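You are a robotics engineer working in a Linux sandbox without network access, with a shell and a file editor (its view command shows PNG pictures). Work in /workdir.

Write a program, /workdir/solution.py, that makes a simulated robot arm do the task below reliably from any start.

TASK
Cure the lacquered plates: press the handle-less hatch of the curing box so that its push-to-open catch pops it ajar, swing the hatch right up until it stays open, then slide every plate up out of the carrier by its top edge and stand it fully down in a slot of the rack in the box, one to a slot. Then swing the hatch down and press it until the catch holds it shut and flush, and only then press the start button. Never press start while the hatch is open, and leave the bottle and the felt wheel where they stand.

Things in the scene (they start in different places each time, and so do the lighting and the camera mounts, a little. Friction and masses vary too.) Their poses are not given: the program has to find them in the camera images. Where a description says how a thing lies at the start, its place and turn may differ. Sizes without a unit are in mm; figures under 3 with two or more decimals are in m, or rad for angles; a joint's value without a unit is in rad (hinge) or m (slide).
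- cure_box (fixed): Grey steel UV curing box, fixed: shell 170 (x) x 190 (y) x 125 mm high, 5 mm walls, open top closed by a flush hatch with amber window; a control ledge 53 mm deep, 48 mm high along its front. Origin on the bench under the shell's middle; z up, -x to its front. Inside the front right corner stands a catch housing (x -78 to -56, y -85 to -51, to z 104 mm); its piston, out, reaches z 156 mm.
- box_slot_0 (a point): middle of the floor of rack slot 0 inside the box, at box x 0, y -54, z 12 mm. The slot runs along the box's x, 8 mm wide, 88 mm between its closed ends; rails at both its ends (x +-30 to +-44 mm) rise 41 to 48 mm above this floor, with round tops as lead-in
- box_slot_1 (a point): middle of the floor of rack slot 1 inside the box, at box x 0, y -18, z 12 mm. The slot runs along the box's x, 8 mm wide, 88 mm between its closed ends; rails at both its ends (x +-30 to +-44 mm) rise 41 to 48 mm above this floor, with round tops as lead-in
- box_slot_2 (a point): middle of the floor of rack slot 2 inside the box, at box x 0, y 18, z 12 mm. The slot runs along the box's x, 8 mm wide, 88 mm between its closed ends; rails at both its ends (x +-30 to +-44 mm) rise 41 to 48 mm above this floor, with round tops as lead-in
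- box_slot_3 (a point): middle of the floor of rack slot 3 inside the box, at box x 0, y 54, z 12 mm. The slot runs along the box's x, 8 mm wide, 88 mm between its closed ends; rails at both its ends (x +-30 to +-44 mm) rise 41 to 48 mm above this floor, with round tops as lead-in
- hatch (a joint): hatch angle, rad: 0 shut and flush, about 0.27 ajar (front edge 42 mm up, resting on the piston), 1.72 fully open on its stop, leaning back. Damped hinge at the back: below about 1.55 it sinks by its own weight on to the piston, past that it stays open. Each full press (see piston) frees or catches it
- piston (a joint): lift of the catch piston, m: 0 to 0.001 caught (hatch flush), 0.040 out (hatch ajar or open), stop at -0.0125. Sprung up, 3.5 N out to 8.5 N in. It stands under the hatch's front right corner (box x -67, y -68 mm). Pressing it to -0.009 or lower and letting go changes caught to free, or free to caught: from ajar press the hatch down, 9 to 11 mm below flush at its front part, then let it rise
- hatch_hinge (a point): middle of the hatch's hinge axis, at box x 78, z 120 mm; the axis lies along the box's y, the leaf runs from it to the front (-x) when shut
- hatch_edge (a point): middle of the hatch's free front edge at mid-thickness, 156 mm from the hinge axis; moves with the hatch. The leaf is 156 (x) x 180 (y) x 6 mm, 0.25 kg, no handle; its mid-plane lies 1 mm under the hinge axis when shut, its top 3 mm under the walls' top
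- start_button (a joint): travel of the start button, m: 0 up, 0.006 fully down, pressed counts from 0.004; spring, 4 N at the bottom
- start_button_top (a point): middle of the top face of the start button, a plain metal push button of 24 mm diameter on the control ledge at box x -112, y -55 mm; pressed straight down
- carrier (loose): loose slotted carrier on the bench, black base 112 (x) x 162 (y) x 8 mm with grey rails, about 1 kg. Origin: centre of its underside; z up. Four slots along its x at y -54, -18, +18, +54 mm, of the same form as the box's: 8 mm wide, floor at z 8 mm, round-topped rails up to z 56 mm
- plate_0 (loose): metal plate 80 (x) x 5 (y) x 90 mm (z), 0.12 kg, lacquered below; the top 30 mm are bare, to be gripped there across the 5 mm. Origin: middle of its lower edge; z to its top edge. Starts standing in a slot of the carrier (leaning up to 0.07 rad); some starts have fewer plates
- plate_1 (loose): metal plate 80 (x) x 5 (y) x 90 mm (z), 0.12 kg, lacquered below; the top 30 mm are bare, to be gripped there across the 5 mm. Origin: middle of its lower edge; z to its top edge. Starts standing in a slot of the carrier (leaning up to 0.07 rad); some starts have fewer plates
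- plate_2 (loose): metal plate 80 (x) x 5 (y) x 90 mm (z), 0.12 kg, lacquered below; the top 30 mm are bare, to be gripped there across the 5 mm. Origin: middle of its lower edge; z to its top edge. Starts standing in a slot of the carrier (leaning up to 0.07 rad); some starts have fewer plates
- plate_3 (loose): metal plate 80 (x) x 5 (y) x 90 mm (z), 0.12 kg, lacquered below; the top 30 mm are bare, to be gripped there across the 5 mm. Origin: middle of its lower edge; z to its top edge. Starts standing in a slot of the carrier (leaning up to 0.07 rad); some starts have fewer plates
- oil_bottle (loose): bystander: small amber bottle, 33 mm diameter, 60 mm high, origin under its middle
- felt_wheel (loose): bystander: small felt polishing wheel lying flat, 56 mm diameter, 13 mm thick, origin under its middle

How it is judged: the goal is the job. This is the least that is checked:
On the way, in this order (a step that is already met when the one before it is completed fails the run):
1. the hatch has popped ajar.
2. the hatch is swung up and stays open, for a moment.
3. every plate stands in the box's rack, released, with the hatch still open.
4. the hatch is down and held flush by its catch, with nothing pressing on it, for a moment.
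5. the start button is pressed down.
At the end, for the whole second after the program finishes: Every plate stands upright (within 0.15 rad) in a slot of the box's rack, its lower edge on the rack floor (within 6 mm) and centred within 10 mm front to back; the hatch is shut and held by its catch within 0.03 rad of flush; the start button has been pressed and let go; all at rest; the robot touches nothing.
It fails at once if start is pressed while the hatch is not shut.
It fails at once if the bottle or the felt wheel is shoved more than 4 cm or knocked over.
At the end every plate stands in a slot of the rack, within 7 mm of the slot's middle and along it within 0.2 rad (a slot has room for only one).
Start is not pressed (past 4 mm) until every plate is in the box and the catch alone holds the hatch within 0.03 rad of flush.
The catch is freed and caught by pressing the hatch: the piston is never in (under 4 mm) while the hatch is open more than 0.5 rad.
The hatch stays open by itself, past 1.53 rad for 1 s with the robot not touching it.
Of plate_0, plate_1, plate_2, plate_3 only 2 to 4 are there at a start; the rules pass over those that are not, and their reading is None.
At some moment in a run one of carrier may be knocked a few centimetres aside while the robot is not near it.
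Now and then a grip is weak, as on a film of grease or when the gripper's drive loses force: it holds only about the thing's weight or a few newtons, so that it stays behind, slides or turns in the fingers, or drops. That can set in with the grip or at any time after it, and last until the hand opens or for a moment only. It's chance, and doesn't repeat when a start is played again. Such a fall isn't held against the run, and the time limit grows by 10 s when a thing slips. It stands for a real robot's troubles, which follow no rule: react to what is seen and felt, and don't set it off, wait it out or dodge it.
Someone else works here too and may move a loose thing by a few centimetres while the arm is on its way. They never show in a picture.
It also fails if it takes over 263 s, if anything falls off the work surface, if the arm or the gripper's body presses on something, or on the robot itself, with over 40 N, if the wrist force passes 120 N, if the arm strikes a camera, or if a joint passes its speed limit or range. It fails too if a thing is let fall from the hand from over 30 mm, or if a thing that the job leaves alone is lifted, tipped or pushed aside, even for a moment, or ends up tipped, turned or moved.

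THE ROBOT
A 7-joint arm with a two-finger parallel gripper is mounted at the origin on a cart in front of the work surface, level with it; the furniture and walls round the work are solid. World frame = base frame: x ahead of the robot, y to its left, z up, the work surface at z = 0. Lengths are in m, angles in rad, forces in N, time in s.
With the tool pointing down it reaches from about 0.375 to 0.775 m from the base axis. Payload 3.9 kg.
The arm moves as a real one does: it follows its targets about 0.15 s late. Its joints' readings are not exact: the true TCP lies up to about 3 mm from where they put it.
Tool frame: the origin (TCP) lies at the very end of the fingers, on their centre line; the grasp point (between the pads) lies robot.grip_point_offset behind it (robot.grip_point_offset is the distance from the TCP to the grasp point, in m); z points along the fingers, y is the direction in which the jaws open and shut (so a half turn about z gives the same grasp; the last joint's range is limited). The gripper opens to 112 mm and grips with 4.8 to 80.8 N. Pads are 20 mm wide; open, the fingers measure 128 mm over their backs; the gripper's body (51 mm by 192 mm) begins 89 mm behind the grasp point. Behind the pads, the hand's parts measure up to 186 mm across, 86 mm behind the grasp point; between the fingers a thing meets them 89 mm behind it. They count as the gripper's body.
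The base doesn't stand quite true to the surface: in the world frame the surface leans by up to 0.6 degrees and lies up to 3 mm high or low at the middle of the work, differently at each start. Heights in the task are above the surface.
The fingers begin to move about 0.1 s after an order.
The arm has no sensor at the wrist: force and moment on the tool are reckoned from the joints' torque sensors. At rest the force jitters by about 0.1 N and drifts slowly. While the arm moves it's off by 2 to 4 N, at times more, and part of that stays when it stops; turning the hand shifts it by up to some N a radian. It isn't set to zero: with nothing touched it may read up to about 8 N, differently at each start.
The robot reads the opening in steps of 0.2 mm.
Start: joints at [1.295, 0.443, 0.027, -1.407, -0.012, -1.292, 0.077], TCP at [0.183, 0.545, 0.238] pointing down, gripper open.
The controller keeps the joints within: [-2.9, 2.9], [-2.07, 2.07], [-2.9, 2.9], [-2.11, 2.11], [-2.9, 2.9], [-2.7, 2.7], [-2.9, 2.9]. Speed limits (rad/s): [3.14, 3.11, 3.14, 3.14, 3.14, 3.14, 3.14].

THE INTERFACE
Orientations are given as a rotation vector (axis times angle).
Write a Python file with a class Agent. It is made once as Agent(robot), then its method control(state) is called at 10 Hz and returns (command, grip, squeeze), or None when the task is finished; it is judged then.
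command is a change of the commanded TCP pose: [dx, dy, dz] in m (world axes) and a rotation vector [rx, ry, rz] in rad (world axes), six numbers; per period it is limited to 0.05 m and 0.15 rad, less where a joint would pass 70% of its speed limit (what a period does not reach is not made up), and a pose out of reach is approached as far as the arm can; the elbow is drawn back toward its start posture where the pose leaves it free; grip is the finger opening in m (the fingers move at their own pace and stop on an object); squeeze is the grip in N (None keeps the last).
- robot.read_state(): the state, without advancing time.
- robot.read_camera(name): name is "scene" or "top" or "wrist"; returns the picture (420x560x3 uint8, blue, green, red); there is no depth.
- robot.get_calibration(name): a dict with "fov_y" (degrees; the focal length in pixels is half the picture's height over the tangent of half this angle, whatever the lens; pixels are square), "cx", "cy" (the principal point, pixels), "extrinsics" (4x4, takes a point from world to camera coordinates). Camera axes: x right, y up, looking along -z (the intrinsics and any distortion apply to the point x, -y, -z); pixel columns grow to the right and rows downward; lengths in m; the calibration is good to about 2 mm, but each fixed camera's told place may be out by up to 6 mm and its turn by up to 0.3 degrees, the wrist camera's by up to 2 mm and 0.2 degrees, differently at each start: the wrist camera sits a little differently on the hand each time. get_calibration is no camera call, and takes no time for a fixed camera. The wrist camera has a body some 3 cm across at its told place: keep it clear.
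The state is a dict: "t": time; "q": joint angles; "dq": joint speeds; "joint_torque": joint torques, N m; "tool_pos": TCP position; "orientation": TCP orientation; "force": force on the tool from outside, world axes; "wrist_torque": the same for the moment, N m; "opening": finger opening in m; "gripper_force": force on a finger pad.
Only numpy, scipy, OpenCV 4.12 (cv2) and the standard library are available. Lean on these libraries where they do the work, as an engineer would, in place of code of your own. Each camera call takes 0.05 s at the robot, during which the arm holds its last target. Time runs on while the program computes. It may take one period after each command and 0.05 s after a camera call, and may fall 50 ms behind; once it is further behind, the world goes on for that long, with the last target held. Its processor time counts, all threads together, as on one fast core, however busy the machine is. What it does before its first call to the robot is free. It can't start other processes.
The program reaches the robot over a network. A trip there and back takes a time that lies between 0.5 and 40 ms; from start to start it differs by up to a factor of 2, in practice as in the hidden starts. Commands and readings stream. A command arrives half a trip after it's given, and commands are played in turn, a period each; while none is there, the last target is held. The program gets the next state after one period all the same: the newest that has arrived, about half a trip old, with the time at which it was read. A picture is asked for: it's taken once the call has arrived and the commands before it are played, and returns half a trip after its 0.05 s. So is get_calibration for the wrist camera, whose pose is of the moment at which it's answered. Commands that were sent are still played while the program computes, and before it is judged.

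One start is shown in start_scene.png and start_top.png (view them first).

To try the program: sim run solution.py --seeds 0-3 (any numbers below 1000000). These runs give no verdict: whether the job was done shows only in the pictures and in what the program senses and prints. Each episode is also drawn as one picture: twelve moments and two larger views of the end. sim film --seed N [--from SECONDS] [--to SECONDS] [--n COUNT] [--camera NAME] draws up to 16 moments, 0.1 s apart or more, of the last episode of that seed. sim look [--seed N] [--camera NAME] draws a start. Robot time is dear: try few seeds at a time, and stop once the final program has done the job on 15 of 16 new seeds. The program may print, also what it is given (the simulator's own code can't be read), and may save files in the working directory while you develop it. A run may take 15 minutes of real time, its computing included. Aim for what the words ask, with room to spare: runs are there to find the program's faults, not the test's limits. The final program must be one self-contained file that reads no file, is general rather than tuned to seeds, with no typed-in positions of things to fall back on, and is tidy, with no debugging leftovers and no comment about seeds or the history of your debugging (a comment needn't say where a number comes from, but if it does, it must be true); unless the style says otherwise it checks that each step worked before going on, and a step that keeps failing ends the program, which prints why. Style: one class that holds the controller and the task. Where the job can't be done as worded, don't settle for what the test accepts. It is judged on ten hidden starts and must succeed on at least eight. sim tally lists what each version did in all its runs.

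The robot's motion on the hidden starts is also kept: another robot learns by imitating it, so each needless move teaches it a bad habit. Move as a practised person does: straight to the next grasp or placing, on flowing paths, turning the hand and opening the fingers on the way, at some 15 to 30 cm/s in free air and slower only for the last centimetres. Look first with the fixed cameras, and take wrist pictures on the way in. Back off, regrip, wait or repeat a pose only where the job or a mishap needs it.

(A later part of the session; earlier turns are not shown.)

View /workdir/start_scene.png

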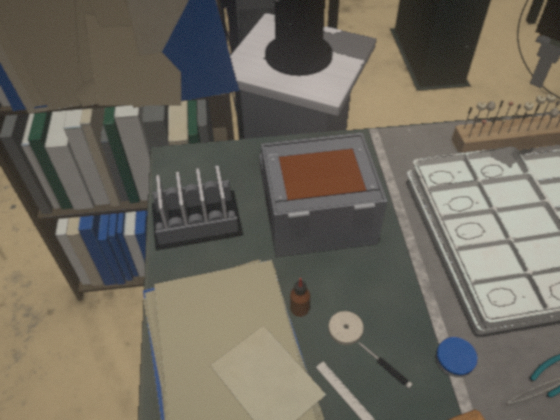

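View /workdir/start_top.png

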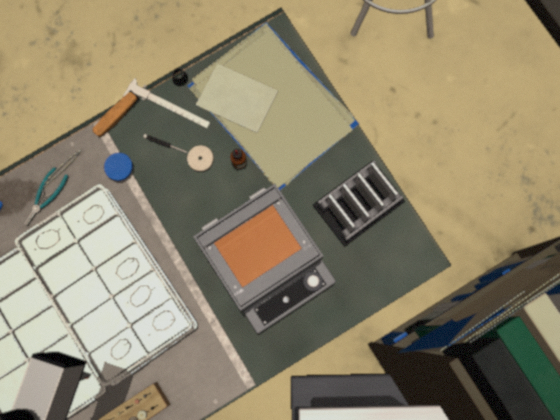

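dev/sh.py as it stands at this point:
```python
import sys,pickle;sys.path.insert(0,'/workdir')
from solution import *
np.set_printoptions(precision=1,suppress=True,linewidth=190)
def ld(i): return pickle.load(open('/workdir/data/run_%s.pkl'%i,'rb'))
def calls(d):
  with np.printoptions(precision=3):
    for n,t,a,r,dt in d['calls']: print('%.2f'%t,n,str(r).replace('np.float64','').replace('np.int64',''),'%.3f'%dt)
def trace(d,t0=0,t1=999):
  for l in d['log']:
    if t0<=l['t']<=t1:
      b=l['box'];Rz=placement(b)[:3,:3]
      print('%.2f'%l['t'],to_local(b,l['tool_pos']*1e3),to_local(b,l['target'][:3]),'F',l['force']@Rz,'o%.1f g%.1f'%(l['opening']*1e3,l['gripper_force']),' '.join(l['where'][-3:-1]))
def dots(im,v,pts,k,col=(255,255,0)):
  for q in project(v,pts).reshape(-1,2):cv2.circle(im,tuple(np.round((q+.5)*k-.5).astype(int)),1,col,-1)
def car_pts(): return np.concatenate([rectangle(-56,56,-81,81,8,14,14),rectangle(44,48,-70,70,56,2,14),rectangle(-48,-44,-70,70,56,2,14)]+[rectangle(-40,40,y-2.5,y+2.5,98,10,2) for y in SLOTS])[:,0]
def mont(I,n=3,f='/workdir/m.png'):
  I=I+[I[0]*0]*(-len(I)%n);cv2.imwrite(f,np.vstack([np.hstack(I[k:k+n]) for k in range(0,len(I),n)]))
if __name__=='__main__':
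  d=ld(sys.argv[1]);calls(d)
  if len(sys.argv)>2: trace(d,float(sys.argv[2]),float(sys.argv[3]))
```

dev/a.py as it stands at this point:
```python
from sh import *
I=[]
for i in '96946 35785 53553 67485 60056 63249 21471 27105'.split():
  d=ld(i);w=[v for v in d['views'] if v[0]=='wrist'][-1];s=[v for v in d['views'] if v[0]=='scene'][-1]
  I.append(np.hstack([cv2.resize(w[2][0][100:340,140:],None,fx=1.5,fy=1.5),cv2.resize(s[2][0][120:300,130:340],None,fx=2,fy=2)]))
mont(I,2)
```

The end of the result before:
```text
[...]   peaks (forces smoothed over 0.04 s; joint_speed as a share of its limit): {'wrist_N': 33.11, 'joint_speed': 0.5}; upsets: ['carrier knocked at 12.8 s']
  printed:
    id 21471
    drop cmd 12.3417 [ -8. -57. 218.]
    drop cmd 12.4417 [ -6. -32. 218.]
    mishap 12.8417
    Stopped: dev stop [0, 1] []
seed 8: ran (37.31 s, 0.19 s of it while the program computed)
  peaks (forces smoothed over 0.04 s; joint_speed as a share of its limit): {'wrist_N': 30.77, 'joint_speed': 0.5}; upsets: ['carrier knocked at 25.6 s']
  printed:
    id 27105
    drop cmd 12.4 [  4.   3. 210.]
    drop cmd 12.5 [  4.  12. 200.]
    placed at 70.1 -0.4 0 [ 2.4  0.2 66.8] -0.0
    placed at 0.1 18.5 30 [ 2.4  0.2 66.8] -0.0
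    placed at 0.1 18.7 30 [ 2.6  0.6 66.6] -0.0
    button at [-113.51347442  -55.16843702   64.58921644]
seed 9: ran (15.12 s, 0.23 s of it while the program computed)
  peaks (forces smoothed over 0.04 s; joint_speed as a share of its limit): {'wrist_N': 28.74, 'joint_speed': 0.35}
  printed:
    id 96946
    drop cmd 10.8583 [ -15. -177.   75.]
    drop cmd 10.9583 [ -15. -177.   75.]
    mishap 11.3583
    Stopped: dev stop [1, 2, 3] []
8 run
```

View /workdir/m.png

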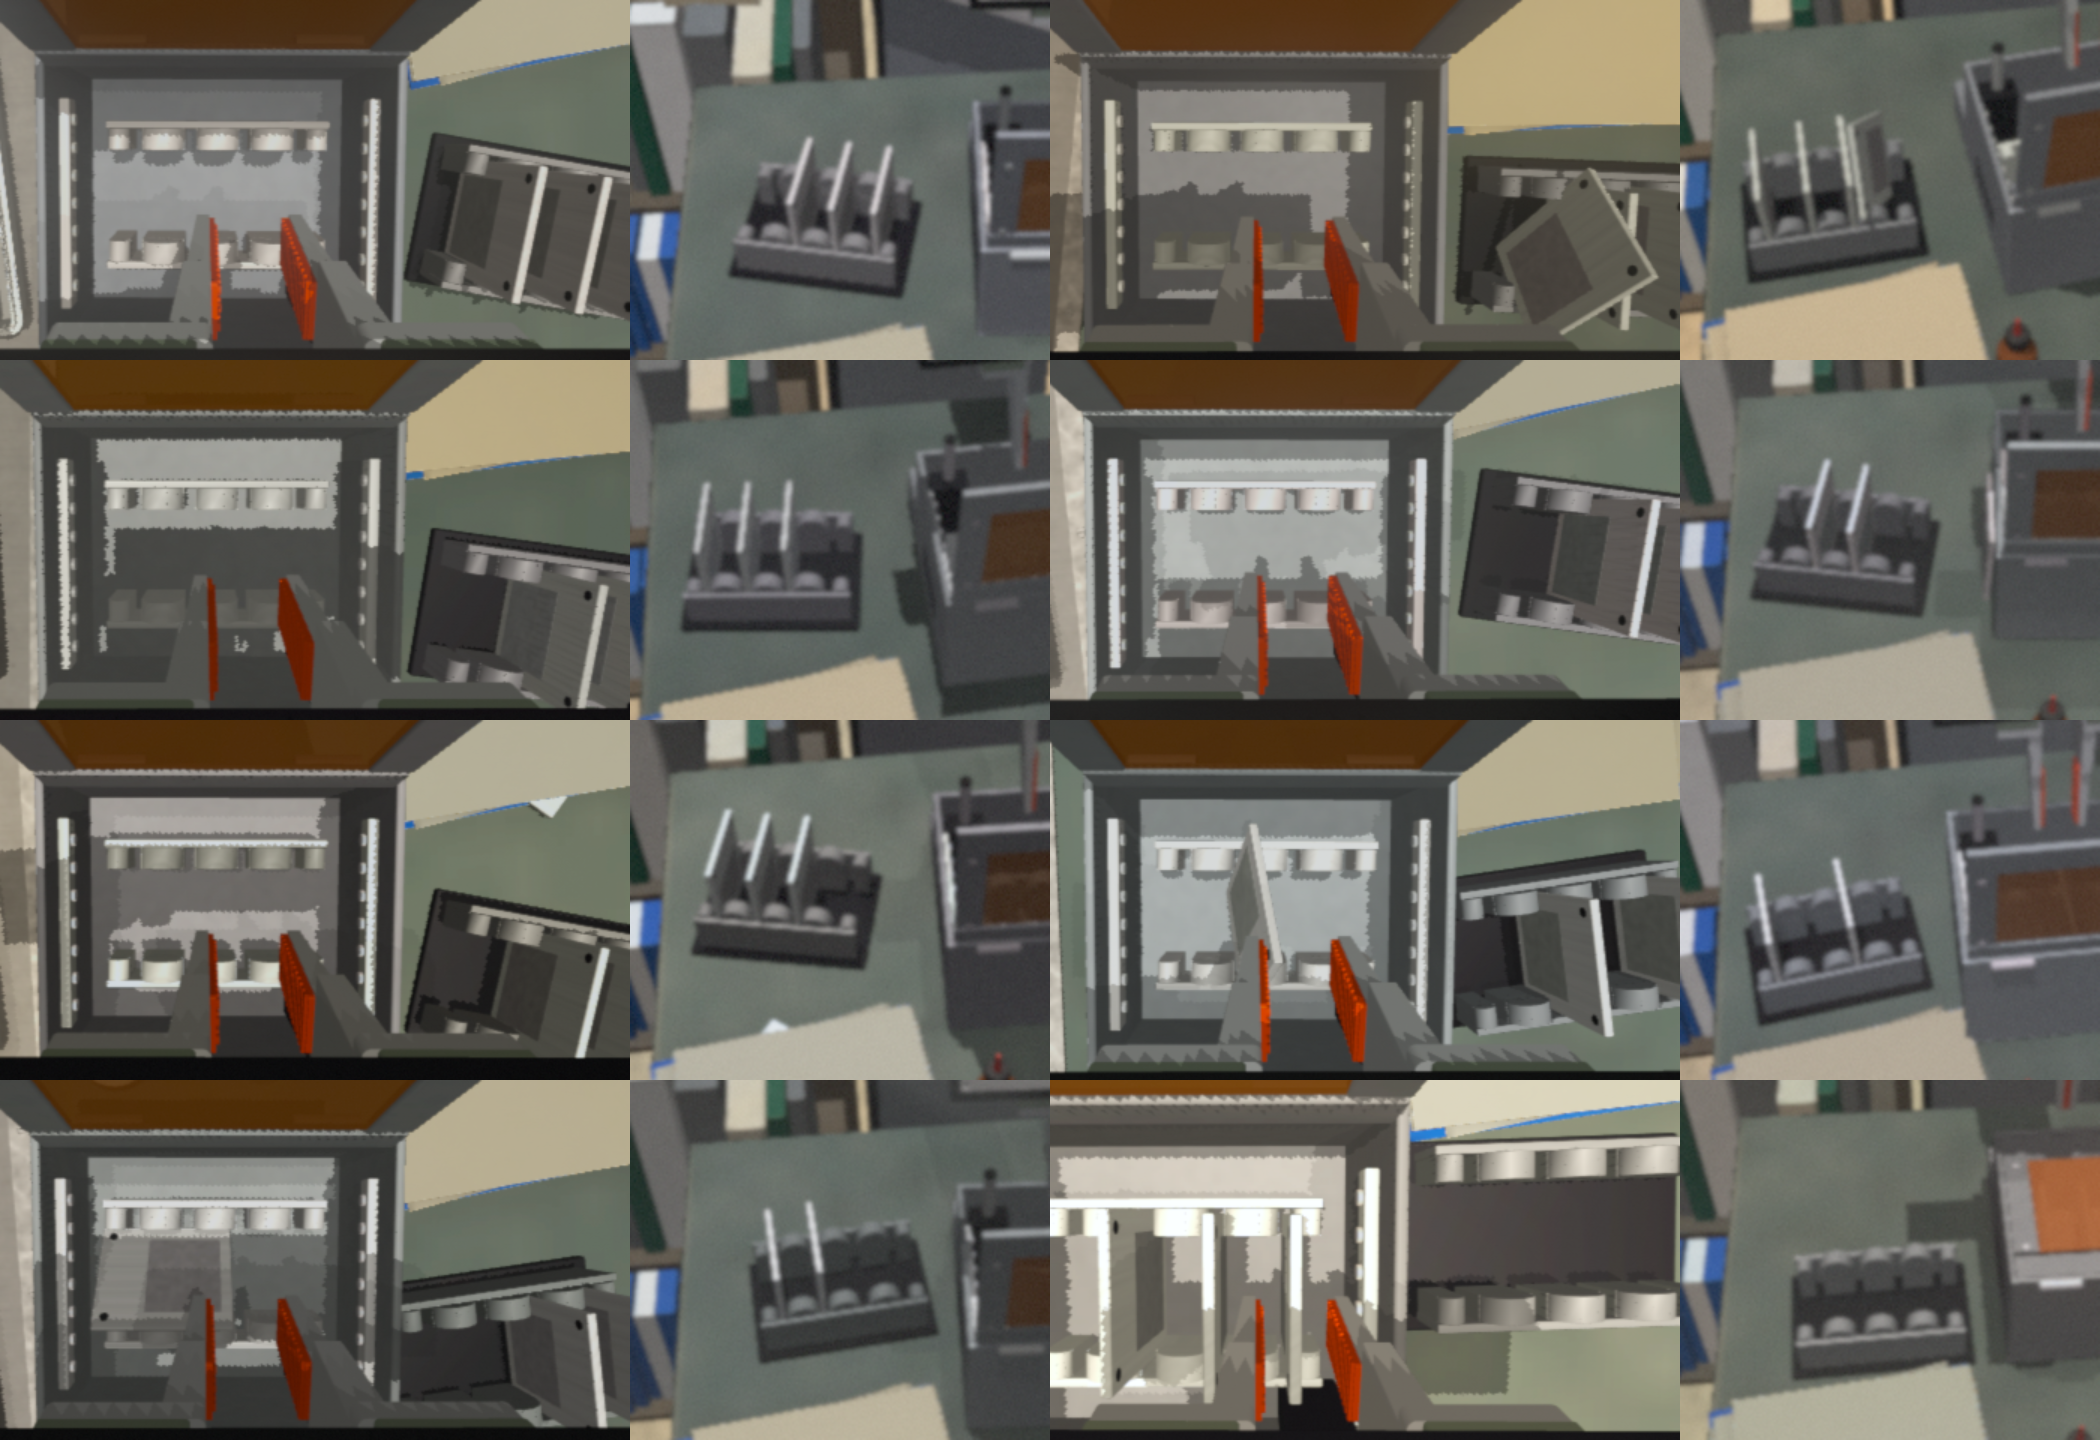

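```bash
cd /workdir/dev; python3 sh.py 53553 9.9 13.2
```

```text
0.00 camera_shift 1.4478480103235107 0.009
0.00 fit_box [488.28  270.191   0.      0.549] 0.011
0.00 fit_box [495.102 276.319  -0.      0.546] 0.012
0.00 search_carrier (array([566.403,  44.814,  -3.651,   0.447]), 4.988736152648926) 0.383
0.00 plates_in_carrier [0, 1, 2] 0.004
2.20 fit_box [485.614 276.353  -1.862   0.554] 0.014
4.57 hatch_angle 0.24000000000000002 0.008
7.83 hatch_angle 1.7 0.008
8.89 search_carrier (array([572.871,  52.188,  -0.   ,   0.387]), 5.615828037261963) 0.032
8.89 plates_in_carrier [0, 1] 0.004
9.56 search_carrier (array([563.883,  54.696,  -3.651,   0.447]), 3.957854986190796) 0.026
9.56 fit_carrier [565.31   51.436  -3.651   0.422] 0.007
9.56 plate_along -1.142357965789879 0.001
12.22 search_carrier (array([572.973,  50.583,  -0.   ,   0.422]), 4.267763614654541) 0.040
12.22 plates_in_carrier [1, 2] 0.008
13.79 plate_in_rack 0.005922825443749517 0.000
13.79 plate_in_rack 0.009085838340734148 0.003
13.79 plate_in_rack 0.005220349572536204 0.000
13.79 plate_in_rack 0.17374968756905834 0.004
13.79 search_carrier (array([573.792,  48.758,  -0.   ,   0.422]), 5.772937297821045) 0.044
13.79 plates_in_carrier [0, 1, 2] 0.006
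9.93 [ -48.5 -221.3  120. ] [ -47.3 -215.5  101.9] F [ 0.5 -2.1  1.6] o25.1 g0.0 load_plates:652 pick_plate:712
10.03 [ -48.1 -219.7  114.8] [ -47.3 -215.5   92.1] F [ 1.6 -0.8  1.2] o25.1 g0.0 load_plates:652 pick_plate:712
10.12 [ -47.7 -217.7  106.8] [ -47.3 -215.5   83.1] F [ 1.4 -0.9  1.1] o25.1 g0.0 load_plates:652 pick_plate:712
10.22 [ -47.7 -216.8   97.4] [ -47.3 -215.5   76.5] F [ 0.2 -2.2  0.1] o25.1 g0.0 load_plates:652 pick_plate:712
10.32 [ -47.2 -215.3   88.2] [ -47.3 -215.5   74. ] F [ 0.5 -0.8 -0.2] o25.1 g0.0 load_plates:652 pick_plate:712
10.43 [ -46.8 -213.8   80.7] [ -47.3 -215.5   74. ] F [ 0.1  0.  -0.7] o25.1 g0.0 cure_plates:578 load_plates:652
10.53 [ -46.4 -212.9   76.4] [ -47.3 -215.5   74. ] F [ 0.3 -0.3  0.4] o25.1 g0.0 load_plates:652 pick_plate:716
10.62 [ -46.1 -212.9   75. ] [ -47.3 -215.5   74. ] F [ 0.7 -0.4  0.3] o25.1 g0.0 load_plates:652 pick_plate:716
10.72 [ -46.2 -213.6   74.9] [ -47.3 -215.5   74. ] F [ 0.8 -0.8 -0. ] o18.1 g0.0 load_plates:652 pick_plate:716
10.82 [ -46.5 -214.3   74.7] [ -47.3 -215.5   76.8] F [ 0.5 -0.6  0.4] o6.3 g0.0 load_plates:653 carry_plate:732
10.93 [ -46.6 -214.6   74.7] [ -47.3 -215.5   84.4] F [0.2 0.4 4.4] o4.8 g30.0 load_plates:653 carry_plate:732
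11.03 [ -46.7 -214.6   74.7] [ -47.3 -215.5   95.9] F [ 2.3 -0.4  4.9] o4.8 g30.0 load_plates:653 carry_plate:732
11.12 [ -49.8 -213.6   76.6] [ -47.3 -215.5  110.3] F [ 0.9 -4.  -1.9] o5.0 g10.4 load_plates:653 carry_plate:732
11.22 [ -49.6 -213.4   86.7] [ -47.3 -215.5  126.7] F [-0.4 -2.9 -1.4] o5.0 g10.1 load_plates:653 carry_plate:732
11.32 [ -48.  -213.6  101.6] [ -47.3 -215.5  128.7] F [ 1.3 -1.6 -1.3] o2.6 g0.0 load_plates:660 take_stock:666
11.43 [ -46.9 -214.3  116.5] [ -47.3 -215.5  133.7] F [ 0.8 -0.7 -0.1] o0.4 g0.0 load_plates:660 take_stock:666
11.53 [ -47.2 -215.9  125.7] [ -47.3 -215.5  140.2] F [ 0.7 -1.1 -0.2] o7.2 g0.0 load_plates:660 take_stock:666
11.62 [ -47.8 -216.1  131.1] [ -47.3 -215.5  146.7] F [ 0.8 -0.2 -0.3] o19.2 g0.0 load_plates:660 take_stock:666
11.72 [ -47.6 -215.6  137. ] [ -47.3 -215.5  151.7] F [-0.2 -0.8 -0.7] o24.2 g0.0 load_plates:660 take_stock:666
11.82 [ -47.3 -215.4  143.5] [ -47.3 -215.5  153.7] F [ 0.1 -1.4 -0.5] o24.9 g0.0 load_plates:660 take_stock:666
11.93 [ -47.  -215.3  149.2] [ -47.3 -215.5  153.7] F [ 1.7 -0.5 -0.5] o25.1 g0.0 load_plates:660 take_stock:667
12.03 [ -47.  -215.5  152.7] [ -47.3 -215.5  153.7] F [ 1.  -0.9 -0.2] o25.1 g0.0 load_plates:660 take_stock:667
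12.12 [ -47.2 -215.6  153.9] [ -47.3 -215.5  153.7] F [ 1.2 -1.  -0.6] o25.1 g0.0 load_plates:660 take_stock:667
12.22 [ -47.5 -215.6  154.1] [ -46.4 -211.4  154.4] F [ 1.  -1.  -0.6] o25.1 g0.0 load_plates:660 take_stock:672
12.39 [ -47.6 -215.8  154.4] [ -43.8 -200.3  156.3] F [ 1.2 -1.2 -0.3] o25.1 g0.0 load_plates:660 take_stock:672
12.49 [ -46.8 -214.8  155.5] [ -39.9 -183.4  159.3] F [ 0.4 -1.4 -1.1] o25.1 g0.0 load_plates:660 take_stock:672
12.59 [ -42.9 -207.1  158.2] [ -35.1 -162.2  163.1] F [ 2.  -2.  -0.7] o25.1 g0.0 load_plates:660 take_stock:672
12.69 [ -39.6 -192.1  160.3] [ -29.5 -138.2  167.3] F [-0.9 -1.6  1. ] o25.1 g0.0 load_plates:660 take_stock:672
12.79 [ -35.4 -172.6  163.3] [ -23.7 -112.7  171.8] F [ 0.1 -0.6  1.2] o25.1 g0.0 load_plates:660 take_stock:672
12.89 [ -30.1 -150.4  167.4] [-17.8 -87.3 176.3] F [ 0.8 -1.  -1.3] o25.1 g0.0 load_plates:660 take_stock:672
12.99 [ -24.3 -125.9  171.8] [-12.3 -63.3 180.6] F [ 0.4 -0.3 -0.2] o25.1 g0.0 load_plates:660 take_stock:672
13.09 [ -18.9 -100.7  176. ] [ -7.4 -42.1 184.3] F [ 1.8 -0.7  0.4] o25.1 g0.0 load_plates:660 take_stock:672
13.19 [-15.4 -75.9 178.7] [ -3.5 -25.2 187.3] F [ 1.6 -2.   0.1] o25.1 g0.0 load_plates:660 take_stock:672
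```

```bash
cd /workdir/dev; cat > a.py <<'E'
from sh import *
np.set_printoptions(precision=2)
d=ld('53553');I=[]
for n,t,a,r,dt in d['calls']:
  if n=='plates_in_carrier':
    v=View(*a[0]);im=cv2.resize(v.image,None,fx=5,fy=5,interpolation=cv2.INTER_CUBIC);f=a[1];dots(im,v,to_world(f,car_pts()),5)
    print([bar_scores(top_edge_patch(v,f,k,8,34)).max().round(2) for k in range(4)])
    c=(project(v,f[:3]+[0,0,50])*5).astype(int);im=cv2.getRectSubPix(im,(800,600),tuple(map(float,c)));I.append(im)
mont(I[:9],2)
E
python3 a.py
```

View /workdir/m.png

```text
[np.float64(1.0), np.float64(1.0), np.float64(1.0), np.float64(0.03)]
[np.float64(1.0), np.float64(1.0), np.float64(1.0), np.float64(0.06)]
[np.float64(0.42), np.float64(0.51), np.float64(0.5), np.float64(0.05)]
[np.float64(1.0), np.float64(1.0), np.float64(1.0), np.float64(0.06)]
```

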